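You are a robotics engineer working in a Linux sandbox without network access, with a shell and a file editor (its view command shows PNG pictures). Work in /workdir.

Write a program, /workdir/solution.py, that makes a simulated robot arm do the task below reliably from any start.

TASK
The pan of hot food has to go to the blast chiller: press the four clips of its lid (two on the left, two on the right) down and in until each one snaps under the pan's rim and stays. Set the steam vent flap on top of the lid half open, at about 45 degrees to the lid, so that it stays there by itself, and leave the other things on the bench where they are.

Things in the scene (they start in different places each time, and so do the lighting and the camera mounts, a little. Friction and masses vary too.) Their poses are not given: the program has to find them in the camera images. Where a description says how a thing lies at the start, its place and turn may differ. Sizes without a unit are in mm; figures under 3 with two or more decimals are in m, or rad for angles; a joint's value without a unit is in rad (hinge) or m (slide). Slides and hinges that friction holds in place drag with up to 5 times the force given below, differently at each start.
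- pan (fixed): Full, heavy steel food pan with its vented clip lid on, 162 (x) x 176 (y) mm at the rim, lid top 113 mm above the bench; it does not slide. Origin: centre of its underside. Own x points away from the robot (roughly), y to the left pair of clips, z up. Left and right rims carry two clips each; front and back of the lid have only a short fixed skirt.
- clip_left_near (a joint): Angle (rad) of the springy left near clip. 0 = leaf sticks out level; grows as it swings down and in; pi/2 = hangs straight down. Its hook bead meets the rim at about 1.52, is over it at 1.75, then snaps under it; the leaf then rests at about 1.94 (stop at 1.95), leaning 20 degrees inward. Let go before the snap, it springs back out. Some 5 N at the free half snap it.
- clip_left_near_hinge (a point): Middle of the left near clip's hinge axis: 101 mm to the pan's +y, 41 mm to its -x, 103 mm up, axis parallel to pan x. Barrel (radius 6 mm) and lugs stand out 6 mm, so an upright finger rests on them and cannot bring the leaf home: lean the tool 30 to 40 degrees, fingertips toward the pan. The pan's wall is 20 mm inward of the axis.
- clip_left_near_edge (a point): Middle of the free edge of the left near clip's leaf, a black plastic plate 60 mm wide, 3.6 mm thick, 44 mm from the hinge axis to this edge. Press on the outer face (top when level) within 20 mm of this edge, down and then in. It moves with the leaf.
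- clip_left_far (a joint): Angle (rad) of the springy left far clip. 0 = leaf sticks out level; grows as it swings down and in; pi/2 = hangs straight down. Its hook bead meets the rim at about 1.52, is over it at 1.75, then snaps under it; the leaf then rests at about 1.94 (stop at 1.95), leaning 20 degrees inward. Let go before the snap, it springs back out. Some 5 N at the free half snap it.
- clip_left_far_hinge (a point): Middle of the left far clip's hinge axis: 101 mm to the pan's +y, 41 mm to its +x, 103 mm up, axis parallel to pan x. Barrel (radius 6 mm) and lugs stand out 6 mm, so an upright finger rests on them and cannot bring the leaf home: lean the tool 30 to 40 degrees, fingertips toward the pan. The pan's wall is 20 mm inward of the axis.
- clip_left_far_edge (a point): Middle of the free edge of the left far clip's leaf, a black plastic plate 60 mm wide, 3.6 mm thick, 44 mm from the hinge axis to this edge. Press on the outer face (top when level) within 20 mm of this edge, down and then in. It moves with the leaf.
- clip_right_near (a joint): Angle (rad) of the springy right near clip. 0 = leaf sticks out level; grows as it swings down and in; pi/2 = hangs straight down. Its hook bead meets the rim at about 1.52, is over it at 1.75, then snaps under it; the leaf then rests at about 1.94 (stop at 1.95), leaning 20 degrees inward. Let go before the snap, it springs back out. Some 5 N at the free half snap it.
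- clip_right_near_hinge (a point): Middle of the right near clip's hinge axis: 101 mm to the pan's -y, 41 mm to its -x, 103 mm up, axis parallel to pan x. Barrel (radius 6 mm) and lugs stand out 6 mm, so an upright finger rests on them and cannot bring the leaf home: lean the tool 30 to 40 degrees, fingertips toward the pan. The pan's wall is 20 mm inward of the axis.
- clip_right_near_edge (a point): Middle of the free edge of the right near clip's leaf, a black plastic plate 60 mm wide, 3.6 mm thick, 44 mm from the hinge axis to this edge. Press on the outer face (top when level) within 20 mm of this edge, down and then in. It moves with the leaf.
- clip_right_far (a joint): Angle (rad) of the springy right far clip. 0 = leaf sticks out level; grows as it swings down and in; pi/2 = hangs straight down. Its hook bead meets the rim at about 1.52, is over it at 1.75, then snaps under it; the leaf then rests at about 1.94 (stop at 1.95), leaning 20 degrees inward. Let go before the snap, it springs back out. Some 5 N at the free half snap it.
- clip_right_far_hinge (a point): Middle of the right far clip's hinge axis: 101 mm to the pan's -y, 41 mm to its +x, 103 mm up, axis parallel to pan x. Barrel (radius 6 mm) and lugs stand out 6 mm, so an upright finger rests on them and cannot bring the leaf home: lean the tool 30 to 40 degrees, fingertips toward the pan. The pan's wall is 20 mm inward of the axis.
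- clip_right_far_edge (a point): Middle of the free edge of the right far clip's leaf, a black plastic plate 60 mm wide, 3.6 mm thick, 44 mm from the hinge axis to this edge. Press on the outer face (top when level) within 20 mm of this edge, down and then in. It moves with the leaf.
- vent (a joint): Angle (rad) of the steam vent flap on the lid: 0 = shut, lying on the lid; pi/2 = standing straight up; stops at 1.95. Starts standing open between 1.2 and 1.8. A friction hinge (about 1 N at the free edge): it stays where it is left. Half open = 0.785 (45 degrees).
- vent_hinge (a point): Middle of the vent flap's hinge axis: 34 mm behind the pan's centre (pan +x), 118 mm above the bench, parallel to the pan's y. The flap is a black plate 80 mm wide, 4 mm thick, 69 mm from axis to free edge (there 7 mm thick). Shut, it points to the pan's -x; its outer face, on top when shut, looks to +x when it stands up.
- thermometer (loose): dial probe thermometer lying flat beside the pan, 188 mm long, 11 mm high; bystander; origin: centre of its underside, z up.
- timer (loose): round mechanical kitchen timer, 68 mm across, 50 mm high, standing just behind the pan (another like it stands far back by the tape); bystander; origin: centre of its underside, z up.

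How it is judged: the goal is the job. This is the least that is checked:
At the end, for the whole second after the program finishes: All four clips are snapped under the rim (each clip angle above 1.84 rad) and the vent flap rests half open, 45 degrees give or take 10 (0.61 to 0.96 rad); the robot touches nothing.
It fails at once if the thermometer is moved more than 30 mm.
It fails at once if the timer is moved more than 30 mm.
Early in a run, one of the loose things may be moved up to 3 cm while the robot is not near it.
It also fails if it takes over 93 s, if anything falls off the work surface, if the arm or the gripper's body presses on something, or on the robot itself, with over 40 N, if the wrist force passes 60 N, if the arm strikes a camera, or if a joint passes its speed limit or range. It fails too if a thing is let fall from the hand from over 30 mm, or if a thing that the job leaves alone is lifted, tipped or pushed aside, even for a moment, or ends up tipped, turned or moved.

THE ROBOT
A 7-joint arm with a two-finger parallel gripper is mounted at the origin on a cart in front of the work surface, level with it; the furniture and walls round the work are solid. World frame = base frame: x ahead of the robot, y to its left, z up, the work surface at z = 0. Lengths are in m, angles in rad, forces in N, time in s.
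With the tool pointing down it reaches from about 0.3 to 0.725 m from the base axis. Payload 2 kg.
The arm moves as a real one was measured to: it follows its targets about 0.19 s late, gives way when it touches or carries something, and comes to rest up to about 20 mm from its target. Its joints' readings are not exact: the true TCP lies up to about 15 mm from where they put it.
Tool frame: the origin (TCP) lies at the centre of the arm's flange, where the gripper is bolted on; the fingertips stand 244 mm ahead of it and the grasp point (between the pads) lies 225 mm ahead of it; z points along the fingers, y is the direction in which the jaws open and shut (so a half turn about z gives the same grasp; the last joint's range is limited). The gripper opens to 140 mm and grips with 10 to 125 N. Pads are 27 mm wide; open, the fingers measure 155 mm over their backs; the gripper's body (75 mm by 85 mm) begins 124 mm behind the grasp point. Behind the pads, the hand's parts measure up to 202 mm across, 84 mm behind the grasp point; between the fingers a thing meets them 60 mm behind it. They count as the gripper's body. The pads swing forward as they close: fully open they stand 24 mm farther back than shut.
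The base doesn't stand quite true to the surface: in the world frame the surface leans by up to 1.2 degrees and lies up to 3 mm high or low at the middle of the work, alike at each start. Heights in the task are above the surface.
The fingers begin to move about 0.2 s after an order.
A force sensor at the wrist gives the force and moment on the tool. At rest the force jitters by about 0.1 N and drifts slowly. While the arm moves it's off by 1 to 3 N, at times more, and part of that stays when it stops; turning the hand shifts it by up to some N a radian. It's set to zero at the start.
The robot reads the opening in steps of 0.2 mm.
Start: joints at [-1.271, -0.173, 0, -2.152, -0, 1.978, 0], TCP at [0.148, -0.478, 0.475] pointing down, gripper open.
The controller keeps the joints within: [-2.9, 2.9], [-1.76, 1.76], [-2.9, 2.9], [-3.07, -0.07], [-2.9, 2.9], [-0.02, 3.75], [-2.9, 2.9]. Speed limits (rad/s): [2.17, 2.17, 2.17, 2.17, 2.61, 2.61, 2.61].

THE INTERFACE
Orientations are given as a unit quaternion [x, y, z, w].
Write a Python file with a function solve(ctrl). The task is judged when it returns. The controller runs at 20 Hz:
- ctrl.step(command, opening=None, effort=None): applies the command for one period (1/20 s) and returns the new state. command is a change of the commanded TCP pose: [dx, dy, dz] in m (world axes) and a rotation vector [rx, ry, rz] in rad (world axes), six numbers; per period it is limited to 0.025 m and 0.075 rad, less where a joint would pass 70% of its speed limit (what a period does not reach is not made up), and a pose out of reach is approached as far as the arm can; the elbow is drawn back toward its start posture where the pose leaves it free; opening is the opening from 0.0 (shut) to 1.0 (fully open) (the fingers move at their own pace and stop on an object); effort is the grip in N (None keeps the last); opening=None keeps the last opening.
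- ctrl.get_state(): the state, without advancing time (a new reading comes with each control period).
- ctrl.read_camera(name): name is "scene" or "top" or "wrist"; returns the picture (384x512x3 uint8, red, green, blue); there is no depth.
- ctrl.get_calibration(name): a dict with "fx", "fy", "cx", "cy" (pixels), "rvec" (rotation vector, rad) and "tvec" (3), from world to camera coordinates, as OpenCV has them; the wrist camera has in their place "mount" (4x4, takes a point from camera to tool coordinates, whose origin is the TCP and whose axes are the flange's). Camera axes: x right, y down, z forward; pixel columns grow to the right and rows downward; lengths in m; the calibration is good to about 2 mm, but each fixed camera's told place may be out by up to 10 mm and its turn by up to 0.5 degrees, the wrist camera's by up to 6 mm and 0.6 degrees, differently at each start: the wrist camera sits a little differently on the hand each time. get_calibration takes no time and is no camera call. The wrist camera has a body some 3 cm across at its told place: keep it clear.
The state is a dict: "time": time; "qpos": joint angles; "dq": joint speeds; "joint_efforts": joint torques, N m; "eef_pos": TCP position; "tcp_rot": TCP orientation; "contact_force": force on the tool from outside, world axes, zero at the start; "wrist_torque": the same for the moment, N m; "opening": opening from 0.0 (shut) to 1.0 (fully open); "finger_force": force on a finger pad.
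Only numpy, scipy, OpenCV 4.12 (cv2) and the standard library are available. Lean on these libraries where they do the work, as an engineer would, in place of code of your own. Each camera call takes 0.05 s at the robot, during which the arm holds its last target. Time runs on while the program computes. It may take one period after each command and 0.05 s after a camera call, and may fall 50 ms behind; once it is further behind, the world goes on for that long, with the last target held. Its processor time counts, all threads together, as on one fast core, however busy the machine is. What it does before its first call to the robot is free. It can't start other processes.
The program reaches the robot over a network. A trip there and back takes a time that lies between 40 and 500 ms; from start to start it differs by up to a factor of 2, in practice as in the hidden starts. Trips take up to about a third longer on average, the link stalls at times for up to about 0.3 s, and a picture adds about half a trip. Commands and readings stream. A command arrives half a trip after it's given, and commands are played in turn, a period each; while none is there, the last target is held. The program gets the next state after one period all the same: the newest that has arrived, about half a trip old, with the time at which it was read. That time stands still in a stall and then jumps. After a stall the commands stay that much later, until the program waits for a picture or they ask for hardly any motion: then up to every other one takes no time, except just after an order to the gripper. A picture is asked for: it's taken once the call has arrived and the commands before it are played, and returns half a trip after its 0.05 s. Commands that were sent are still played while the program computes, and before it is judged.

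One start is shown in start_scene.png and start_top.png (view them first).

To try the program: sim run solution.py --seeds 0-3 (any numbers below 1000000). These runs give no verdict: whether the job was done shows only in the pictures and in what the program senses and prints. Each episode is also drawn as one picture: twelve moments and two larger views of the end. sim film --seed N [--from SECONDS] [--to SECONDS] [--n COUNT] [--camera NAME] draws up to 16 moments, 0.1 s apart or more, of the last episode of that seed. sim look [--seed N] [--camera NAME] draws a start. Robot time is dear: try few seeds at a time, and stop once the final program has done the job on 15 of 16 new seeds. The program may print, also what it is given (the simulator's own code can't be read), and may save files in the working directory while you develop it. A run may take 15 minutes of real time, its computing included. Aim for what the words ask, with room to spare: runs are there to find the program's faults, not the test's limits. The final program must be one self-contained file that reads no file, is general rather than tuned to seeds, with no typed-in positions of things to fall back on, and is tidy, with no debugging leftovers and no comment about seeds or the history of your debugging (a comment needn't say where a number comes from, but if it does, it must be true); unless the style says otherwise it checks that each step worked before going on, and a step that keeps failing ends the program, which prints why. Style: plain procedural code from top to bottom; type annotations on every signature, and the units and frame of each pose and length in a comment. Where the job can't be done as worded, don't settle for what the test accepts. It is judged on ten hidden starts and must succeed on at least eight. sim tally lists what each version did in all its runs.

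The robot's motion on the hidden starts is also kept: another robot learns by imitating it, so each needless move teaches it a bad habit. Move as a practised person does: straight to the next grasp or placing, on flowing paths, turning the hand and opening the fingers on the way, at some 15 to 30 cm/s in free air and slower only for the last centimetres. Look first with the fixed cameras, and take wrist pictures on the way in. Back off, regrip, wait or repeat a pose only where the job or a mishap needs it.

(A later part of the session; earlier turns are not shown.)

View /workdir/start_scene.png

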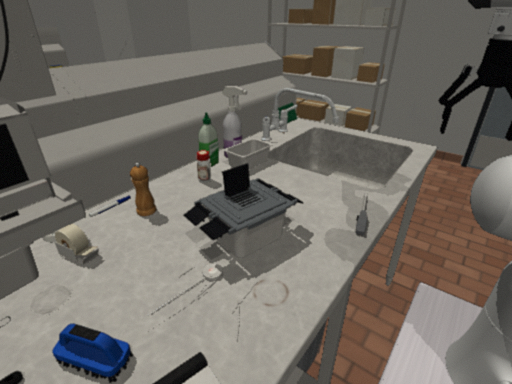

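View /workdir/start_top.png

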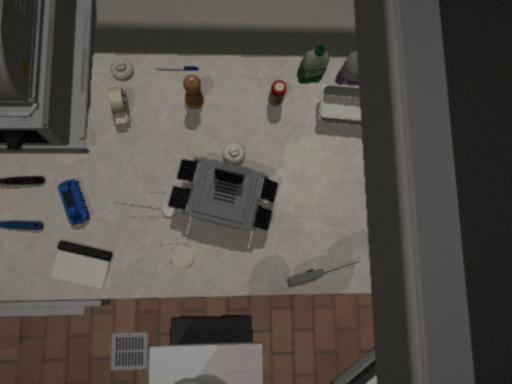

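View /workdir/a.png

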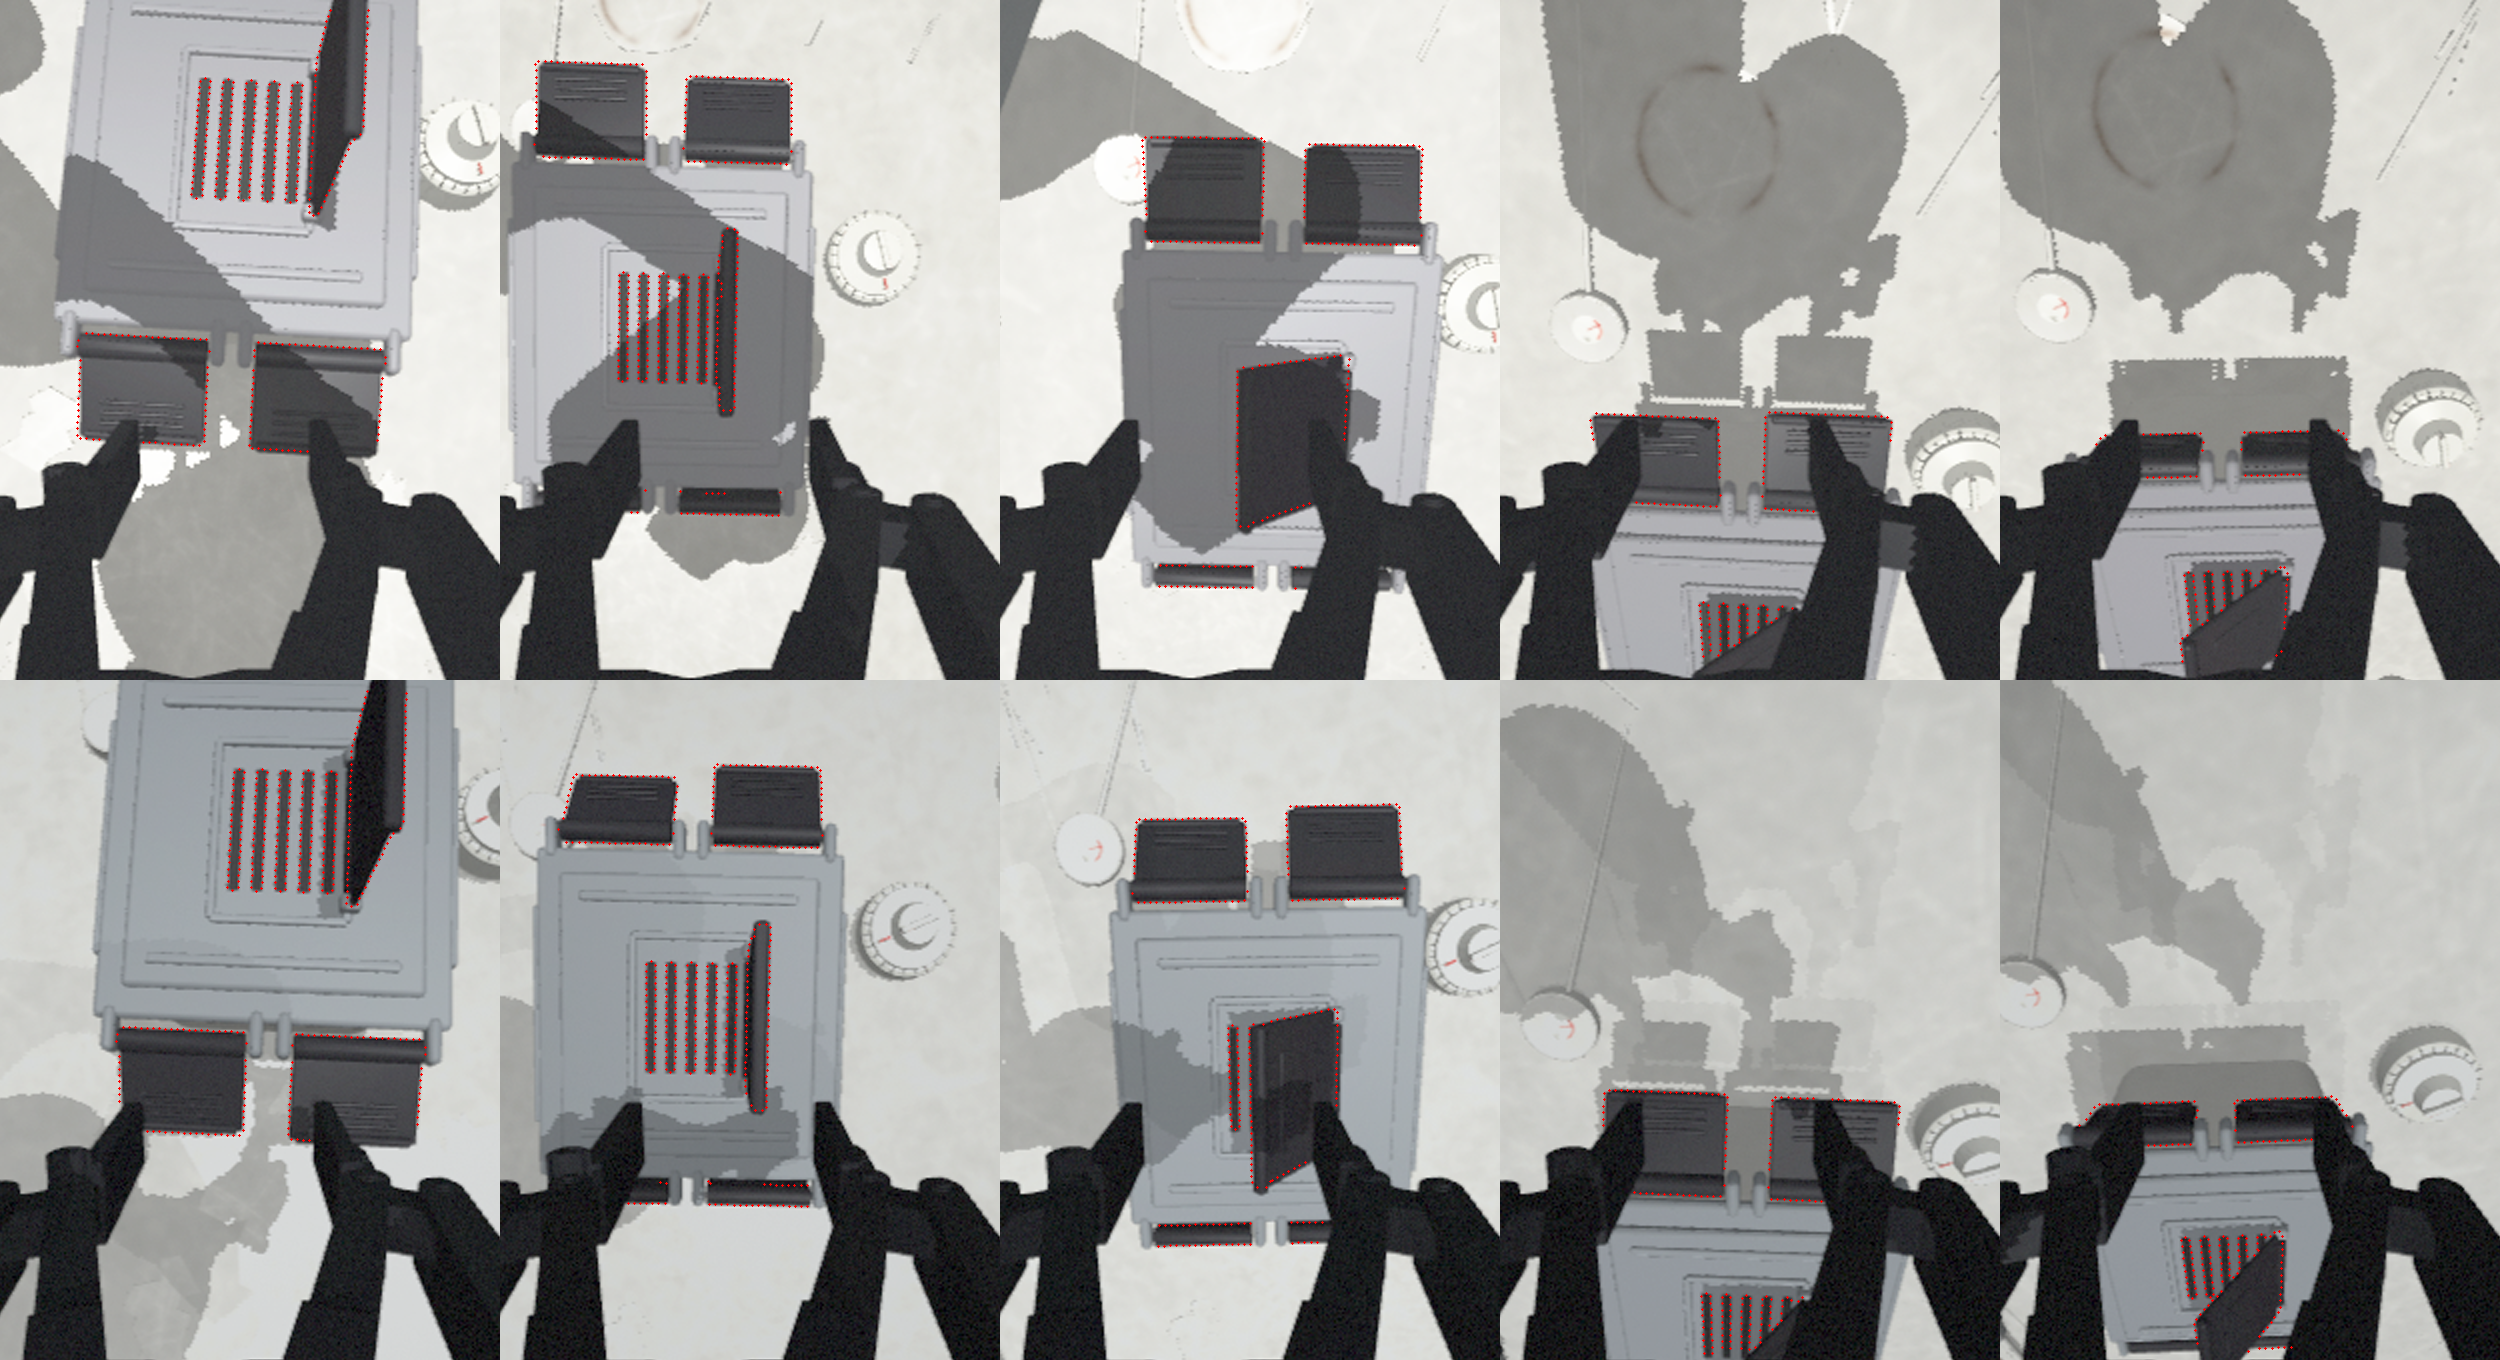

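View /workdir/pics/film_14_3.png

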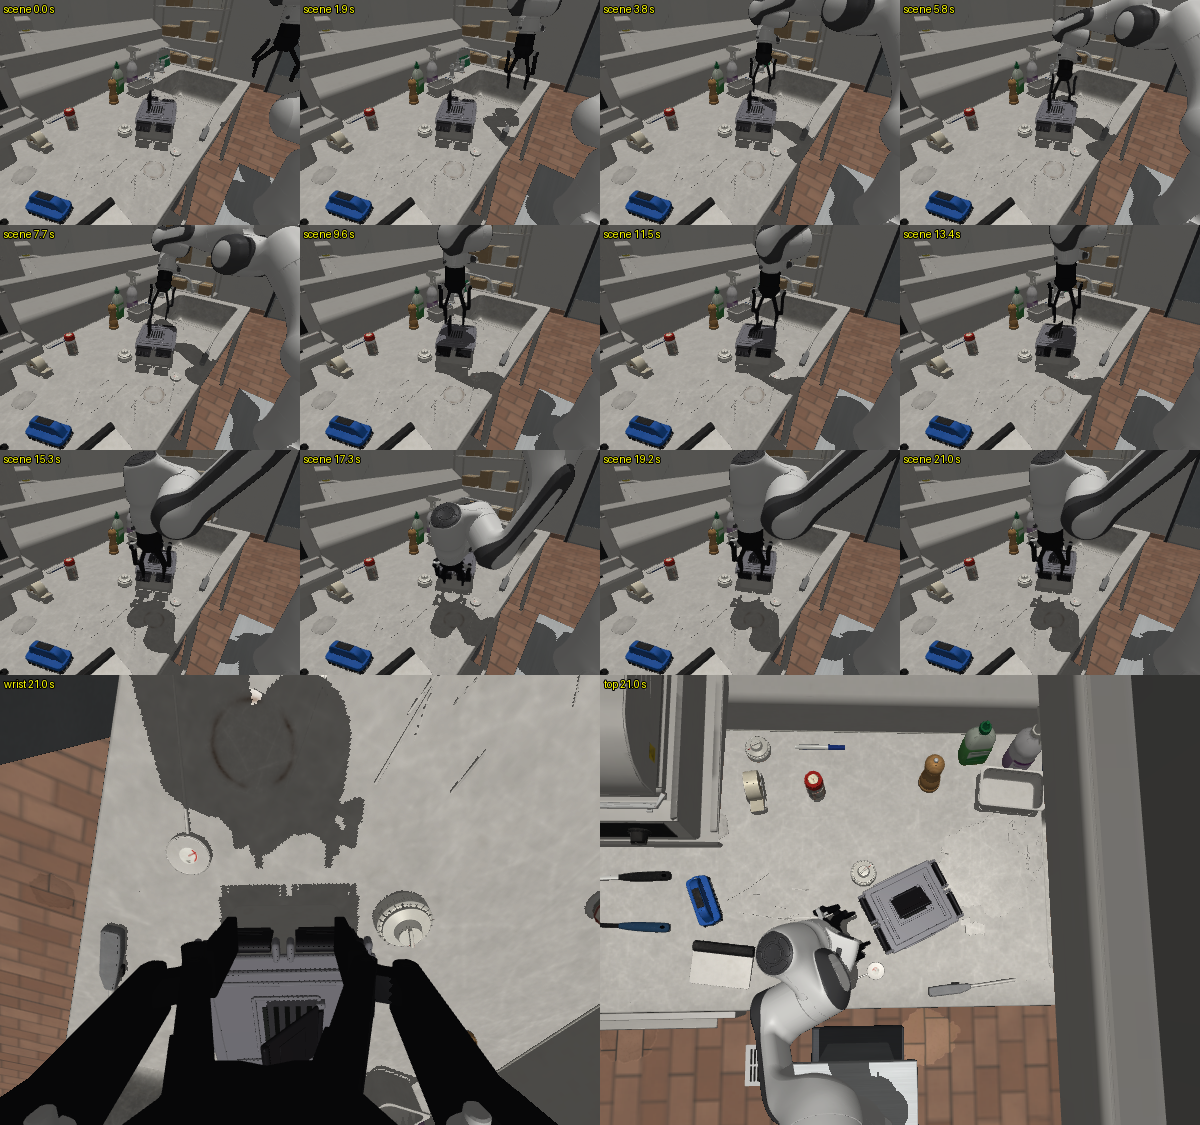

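```bash
cd /workdir; python3 - <<'E'
from an import *
for k in(-1,-2):
    L=load(k)
    for g in range(8):
        r=[x[1] for x in L['log'] if x[0]==g]
        print(g,'q4max %.2f'%max(s['qpos'][3] for s in r),'dq %.2f'%max(abs(s['dq']).max() for s in r),'open %.3f %.3f'%(min(s['opening'] for s in r),max(s['opening'] for s in r)),max(s['finger_force'] for s in r))
from ed import ed
ed(
("0.28, 0.09, 0.05","0.26, 0.09, 0.065"),
("ACCELERATION, BRAKING = 0.7, 0.45","ACCELERATION, BRAKING = 0.55, 0.35"),
("SETTLE_PERIODS = 5","SETTLE_PERIODS = 6"),
("STILL = 0.08","STILL = 0.06"),
("HOME_FORCE, SNAP_FORCE, MAX_FORCE = 12.0, 28.0, 36.0  # N","TOUCH_FORCE, HOME_FORCE, SNAP_FORCE, MAX_FORCE = 4.5, 12.0, 27.0, 34.0  # N"),
("def move(ctrl: Any, job: dict, waypoints: list[Waypoint], pace: Optional[Callable[[dict], float]] = None) -> None:","def move(ctrl: Any, job: dict, waypoints: list[Waypoint], pace: Optional[Pace] = None) -> None:"),
("""    `pace` makes it a working stroke: it turns the robot's state into a speed limit (m/s),
    zero ending the stroke, and the tip is steered back wherever it strays from the path.
""","""    `pace` makes it a working stroke, which ends when the pace is zero or the hand is blocked.
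    Until it meets resistance, the tip is steered back wherever it strays from the path.
"""),
("\n\nclass StepFailed","Pace = Callable[[np.ndarray, np.ndarray], float]  # tip_in_pan, force (N, pan axes) -> speed limit (m/s)\n\n\nclass StepFailed"),
("""gone, last_time = 0.0, state["time"]""","""gone, last_time, unloaded = 0.0, state["time"], state["contact_force"]"""),
("""            speed = min(speed, pace(state))
            if speed <= 0:
                return
            if state["time"] > last_time:""","""            tip = tool_in_world(state) @ TIP_IN_TOOL
            force = (state["contact_force"] - unloaded) @ job["pan"][:3, :3]
            speed = min(speed, pace(np.linalg.inv(job["pan"]) @ tip, force))
            if speed <= 0 or np.linalg.norm(force) > MAX_FORCE:
                return
            if state["time"] > last_time and np.linalg.norm(force) < TOUCH_FORCE:"""),
("difference(tool_in_world(state) @ TIP_IN_TOOL, origin)","difference(tip, origin)"),
('''def finger_in_pan(job: dict, state: dict, point: tuple) -> np.ndarray:
    """Where a point of the hand (m, tip frame) is now (m, pan frame)."""
    return transform(np.linalg.inv(job["pan"]) @ tool_in_world(state) @ TIP_IN_TOOL, point)


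''',''),
("""((-0.1, 0.38, 0.14), (0.4, 0.43, NEAR_SPEED), (0.8, 0.48, NEAR_SPEED),
                                       (1.2, 0.53, NEAR_SPEED), (1.57, 0.57, 0.06))]
    path += [(clip_pose(side, out, -CLIP_RADIUS, 0.57), PRESS_SPEED) for out in (-0.015, -0.085)]
    outward = side * job["pan"][:3, 1]  # world axes
    unloaded = ctrl.get_state()["contact_force"]

    def pace(state: dict) -> float:
        \"\"\"Stop once the leaves stand firm beyond the snap, or if anything else blocks the hand.\"\"\"
        force = state["contact_force"] - unloaded
        corner = finger_in_pan(job, state, (side * PAD_HALF_WIDTH, 0, 0))
        enough = np.interp(CLIP_Y - side * corner[1], (0.006, 0.012), (SNAP_FORCE, HOME_FORCE))
        return 0.0 if force @ outward > enough or np.linalg.norm(force) > MAX_FORCE else FREE_SPEED
""","""((-0.1, 0.36, 0.14), (0.4, 0.39, NEAR_SPEED), (0.8, 0.43, NEAR_SPEED),
                                       (1.2, 0.48, NEAR_SPEED), (1.57, 0.53, PRESS_SPEED))]
    # The arm gives way under load, so the path runs on well past the leaves' stop.
    path += [(clip_pose(side, out, -CLIP_RADIUS, 0.57), PRESS_SPEED) for out in (-0.015, -0.130)]

    def pace(tip_in_pan: np.ndarray, force: np.ndarray) -> float:
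        \"\"\"Stop once the leaves stand firm beyond the snap.\"\"\"
        depth = CLIP_Y - side * transform(tip_in_pan, (side * PAD_HALF_WIDTH, 0, 0))[1]  # m inward of the axis
        enough = np.interp(depth, (0.005, 0.011), (SNAP_FORCE, HOME_FORCE))
        return 0.0 if side * force[1] > enough else FREE_SPEED
"""),
("[(clip_pose(side, 0.012, -0.022, 0.55), 0.15), (clip_pose(side, 0.032, 0.012, 0.45), 0.2)]","[(clip_pose(side, -0.008, -0.033, 0.52), 0.15), (clip_pose(side, 0.014, -0.018, 0.42), 0.15),\n               (clip_pose(side, 0.028, 0.014, 0.33), 0.18)]"),
("""-0.115, 0.175, 0.28), FREE_SPEED),
            (vent_pose(x, -0.055, 0.198, 0.12), FREE_SPEED)]""","""-0.110, 0.170, 0.2), 0.2),
            (vent_pose(x, -0.055, 0.195, 0.08), 0.2)]"""),
("""    unloaded = ctrl.get_state()["contact_force"]

    def pace(state: dict) -> float:
        \"\"\"Slow down as the fingertip nears the half open flap, and stop a little short: the arm runs on.\"\"\"
        x, _, z = finger_in_pan(job, state, (0, -HALF_GAP, 0)) - (VENT_X, 0, VENT_Z)
        to_go = (x + z) * np.sin(VENT_GOAL) - FLAP_HALF_THICK  # m, square to that flap's face
        if to_go < 0.0045 or np.linalg.norm(state["contact_force"] - unloaded) > MAX_FORCE:
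            return 0.0
        return max(1.8 * to_go - 0.008, 0.018)

    move(ctrl, job, path, pace)
""","""
    def pace(tip_in_pan: np.ndarray, force: np.ndarray) -> float:
        \"\"\"Close in on the plane of the half open flap's outer face.\"\"\"
        x, _, z = transform(tip_in_pan, (0, -HALF_GAP, 0)) - (VENT_X, 0, VENT_Z)
        return closing_speed(x * np.sin(VENT_GOAL) + z * np.cos(VENT_GOAL) - FLAP_HALF_THICK, force)

    x, z = on_flap(VENT_GOAL, VENT_RADIUS, 0.012)
    move(ctrl, job, path, pace)
    move(ctrl, job, [(vent_pose(x, 0, z), 0.12), ABOVE_VENT])


def raise_flap(ctrl: Any, job: dict) -> None:
    \"\"\"Bring a flap that went too far back up, with the near pad against its free edge.\"\"\"
    x, z = on_flap(job["joints"][VENT], FLAP_LENGTH, 0.0)
    goal_x, goal_z = on_flap(VENT_GOAL, FLAP_LENGTH, -2 * FLAP_HALF_THICK)
    path = [(vent_pose(x + 2 * HALF_GAP - 0.018, 0, z - 0.018), NEAR_SPEED),
            (vent_pose(goal_x + 2 * HALF_GAP, 0, goal_z - 0.012), NEAR_SPEED),
            (vent_pose(goal_x + 2 * HALF_GAP + 0.030, 0, goal_z + 0.015), NEAR_SPEED)]

    def pace(tip_in_pan: np.ndarray, force: np.ndarray) -> float:
        \"\"\"Close in on the x of the half open flap's edge.\"\"\"
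        return closing_speed(goal_x - transform(tip_in_pan, (0, HALF_GAP, 0))[0], force)

    move(ctrl, job, path, pace)
    move(ctrl, job, [(vent_pose(goal_x + 2 * HALF_GAP - 0.015, 0, goal_z - 0.010), NEAR_SPEED), ABOVE_VENT])
"""),
("def push_flap(",'''def closing_speed(to_go: float, force: np.ndarray) -> float:
    """Speed (m/s) for a finger that has `to_go` (m) left; it stops short, as the arm runs on.

    Under load (N) much of the commanded motion only strains the arm, so it may be quicker.
    """
    if to_go < 0.0035:
        return 0.0
    return max(1.8 * to_go - 0.008, np.interp(np.linalg.norm(force), (3, 8), (0.015, 0.028)))


def push_flap('''),
("""    x, z = on_flap(VENT_GOAL, VENT_RADIUS, 0.012)
    way_out = [(vent_pose(x, 0, z), 0.12), (vent_pose(x + 0.012, 0.008, z + 0.025), 0.2)]
    for _ in range(ATTEMPTS):
        push_flap(ctrl, job)
        move(ctrl, job, way_out)
        look(ctrl, job, {VENT: VENT_GOAL})
        if job["joints"][VENT] < VENT_GOAL + VENT_TOLERANCE:
            return
    raise StepFailed("the vent flap does not come down to half open")""","""    for _ in range(ATTEMPTS + 1):
        if job["joints"][VENT] > VENT_GOAL:
            push_flap(ctrl, job)
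        else:
            raise_flap(ctrl, job)
        look(ctrl, job, {VENT: VENT_GOAL})
        if abs(job["joints"][VENT] - VENT_GOAL) < VENT_TOLERANCE:
            return
    raise StepFailed(f"the vent flap stays at {np.degrees(job['joints'][VENT]):.0f} degrees")"""),
("def on_flap(","ABOVE_VENT = (vent_pose(0.018, 0.008, 0.190), 0.18)  # clear of the half open flap, and looking at it\n\n\ndef on_flap("),
("1.5, 0.785, 0.09","1.5, 0.785, 0.105"),
)
E
sim run dev.py --seeds 0,1,3,4
```

```text
0 q4max -1.21 dq 0.95 open 0.500 1.000 0.0
1 q4max -0.92 dq 0.40 open 0.500 0.500 11.380379051991554
2 q4max -0.79 dq 1.33 open 0.500 0.500 13.115497339022113
3 q4max -1.69 dq 0.77 open 0.500 0.500 4.9769334186169445
4 q4max -2.18 dq 0.30 open 0.500 0.500 5.221060077039255
5 q4max -2.17 dq 1.10 open 0.500 0.500 0.0
6 q4max -2.55 dq 0.95 open 0.500 0.500 16.59448937025445
7 q4max -2.58 dq 1.17 open 0.500 0.500 15.056371181859163
0 q4max -1.83 dq 0.72 open 0.500 1.000 0.0
1 q4max -1.80 dq 0.29 open 0.500 0.500 8.297441878565337
2 q4max -1.74 dq 0.83 open 0.500 0.500 14.209695943573024
3 q4max -1.74 dq 0.56 open 0.500 0.500 2.024985597236082
4 q4max -1.93 dq 0.31 open 0.500 0.500 2.333131522173062
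5 q4max -1.53 dq 0.81 open 0.500 0.500 0.0
6 q4max -1.44 dq 0.27 open 0.500 0.500 9.429846099810675
7 q4max -1.40 dq 0.38 open 0.500 0.500 12.521896154503338
seed 0: ran (22.77 s, 0.46 s of it while the program computed)
  peaks (forces smoothed over 0.04 s; joint_speed as a share of its limit): {'wrist_N': 25.75, 'joint_speed': 0.35}
  printed:
    t3.0 shift [-3.0, -12.0, 2.0] [0.3, 0.3, 0.25, 0.36, 1.53] share [0.93] dq 0.01
    t7.9 shift [1.0, -1.0, 3.0] [0.45, 0.51, 1.94, 1.93, 1.54] share [0.94] dq 0.03
    t11.9 shift [2.0, 2.0, -1.0] [0.41, 0.48, 1.94, 1.93, 0.65] share [0.81] dq 0.03
    t14.8 shift [-1.0, 0.0, 0.0] [0.4, 0.48, 1.94, 1.93, 0.71] share [0.83] dq 0.03
    t16.7 shift [4.0, 6.0, 7.0] [0.7, 0.72, 1.94, 1.93, 0.73] share [0.97] dq 0.01
    t21.0 shift [-1.0, -0.0, -1.0] [1.93, 1.93, 1.94, 1.93, 0.73] share [0.86] dq 0.01
    Done: the four clips are shut and the vent flap is at 41 degrees.
    end 21.0333
    r_1799215367401
seed 1: ran (20.16 s, 0.41 s of it while the program computed)
  peaks (forces smoothed over 0.04 s; joint_speed as a share of its limit): {'wrist_N': 23.16, 'joint_speed': 0.35}
  printed:
    t3.8 shift [13.0, -27.0, 5.0] [0.3, 0.3, 0.42, 0.12, 1.54] share [0.92] dq 0.05
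    t8.9 shift [-0.0, -2.0, 1.0] [0.11, 0.18, 1.94, 1.93, 1.48] share [0.84] dq 0.05
    t12.4 shift [2.0, 4.0, 1.0] [0.02, 0.11, 1.94, 1.93, 0.82] share [0.83] dq 0.03
    t14.3 shift [1.0, 3.0, 6.0] [0.2, 0.25, 1.94, 1.93, 0.81] share [1.0] dq 0.01
    t18.4 shift [-0.0, 0.0, -1.0] [1.89, 1.9, 1.94, 1.93, 0.81] share [0.94] dq 0.01
    Done: the four clips are shut and the vent flap is at 47 degrees.
    end 18.4083
    r_1799215364458
seed 3: ran (20.37 s, 0.42 s of it while the program computed)
  peaks (forces smoothed over 0.04 s; joint_speed as a share of its limit): {'wrist_N': 32.37, 'joint_speed': 0.41}
  printed:
    t3.6 shift [4.0, -4.0, 3.0] [0.3, 0.3, 0.15, 0.14, 1.65] share [0.9] dq 0.06
    t8.8 shift [-2.0, -1.0, 1.0] [-0.04, 0.19, 1.97, 1.91, 1.63] share [0.9] dq 0.03
    t12.6 shift [2.0, 3.0, 2.0] [-0.17, 0.16, 1.97, 1.91, 0.68] share [0.81] dq 0.00
    t14.3 shift [0.0, 9.0, 7.0] [0.41, 0.21, 1.97, 1.91, 0.67] share [0.89] dq 0.02
    t18.5 shift [1.0, -3.0, -3.0] [1.92, 1.93, 1.97, 1.91, 0.68] share [0.86] dq 0.01
    Done: the four clips are shut and the vent flap is at 39 degrees.
    end 18.5167
    r_1799215363353
seed 4: ran (20.87 s, 0.47 s of it while the program computed)
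  peaks (forces smoothed over 0.04 s; joint_speed as a share of its limit): {'wrist_N': 32.36, 'joint_speed': 0.32}
  printed:
    t3.1 shift [11.0, -17.0, 3.0] [0.3, 0.3, 0.39, 0.12, 1.69] share [0.92] dq 0.01
    t8.7 shift [1.0, -1.0, 3.0] [0.3, 0.15, 1.97, 1.91, 1.7] share [0.89] dq 0.02
    t12.6 shift [2.0, 2.0, -1.0] [0.26, 0.1, 1.97, 1.91, 0.79] share [0.79, 0.8] dq 0.03
    t14.6 shift [2.0, 2.0, 5.0] [0.42, 0.24, 1.97, 1.91, 0.77] share [1.0] dq 0.01
    t19.0 shift [1.0, 1.0, 1.0] [1.91, 1.91, 1.97, 1.91, 0.77] share [0.91] dq 0.00
    Done: the four clips are shut and the vent flap is at 45 degrees.
    end 18.9833
    r_1799215366464
seed 0 drawn, picture: /workdir/pics/film_18_0.png
seed 1 drawn, picture: /workdir/pics/film_18_1.png
seed 3 drawn, picture: /workdir/pics/film_18_3.png
seed 4 drawn, picture: /workdir/pics/film_18_4.png
4 run
```

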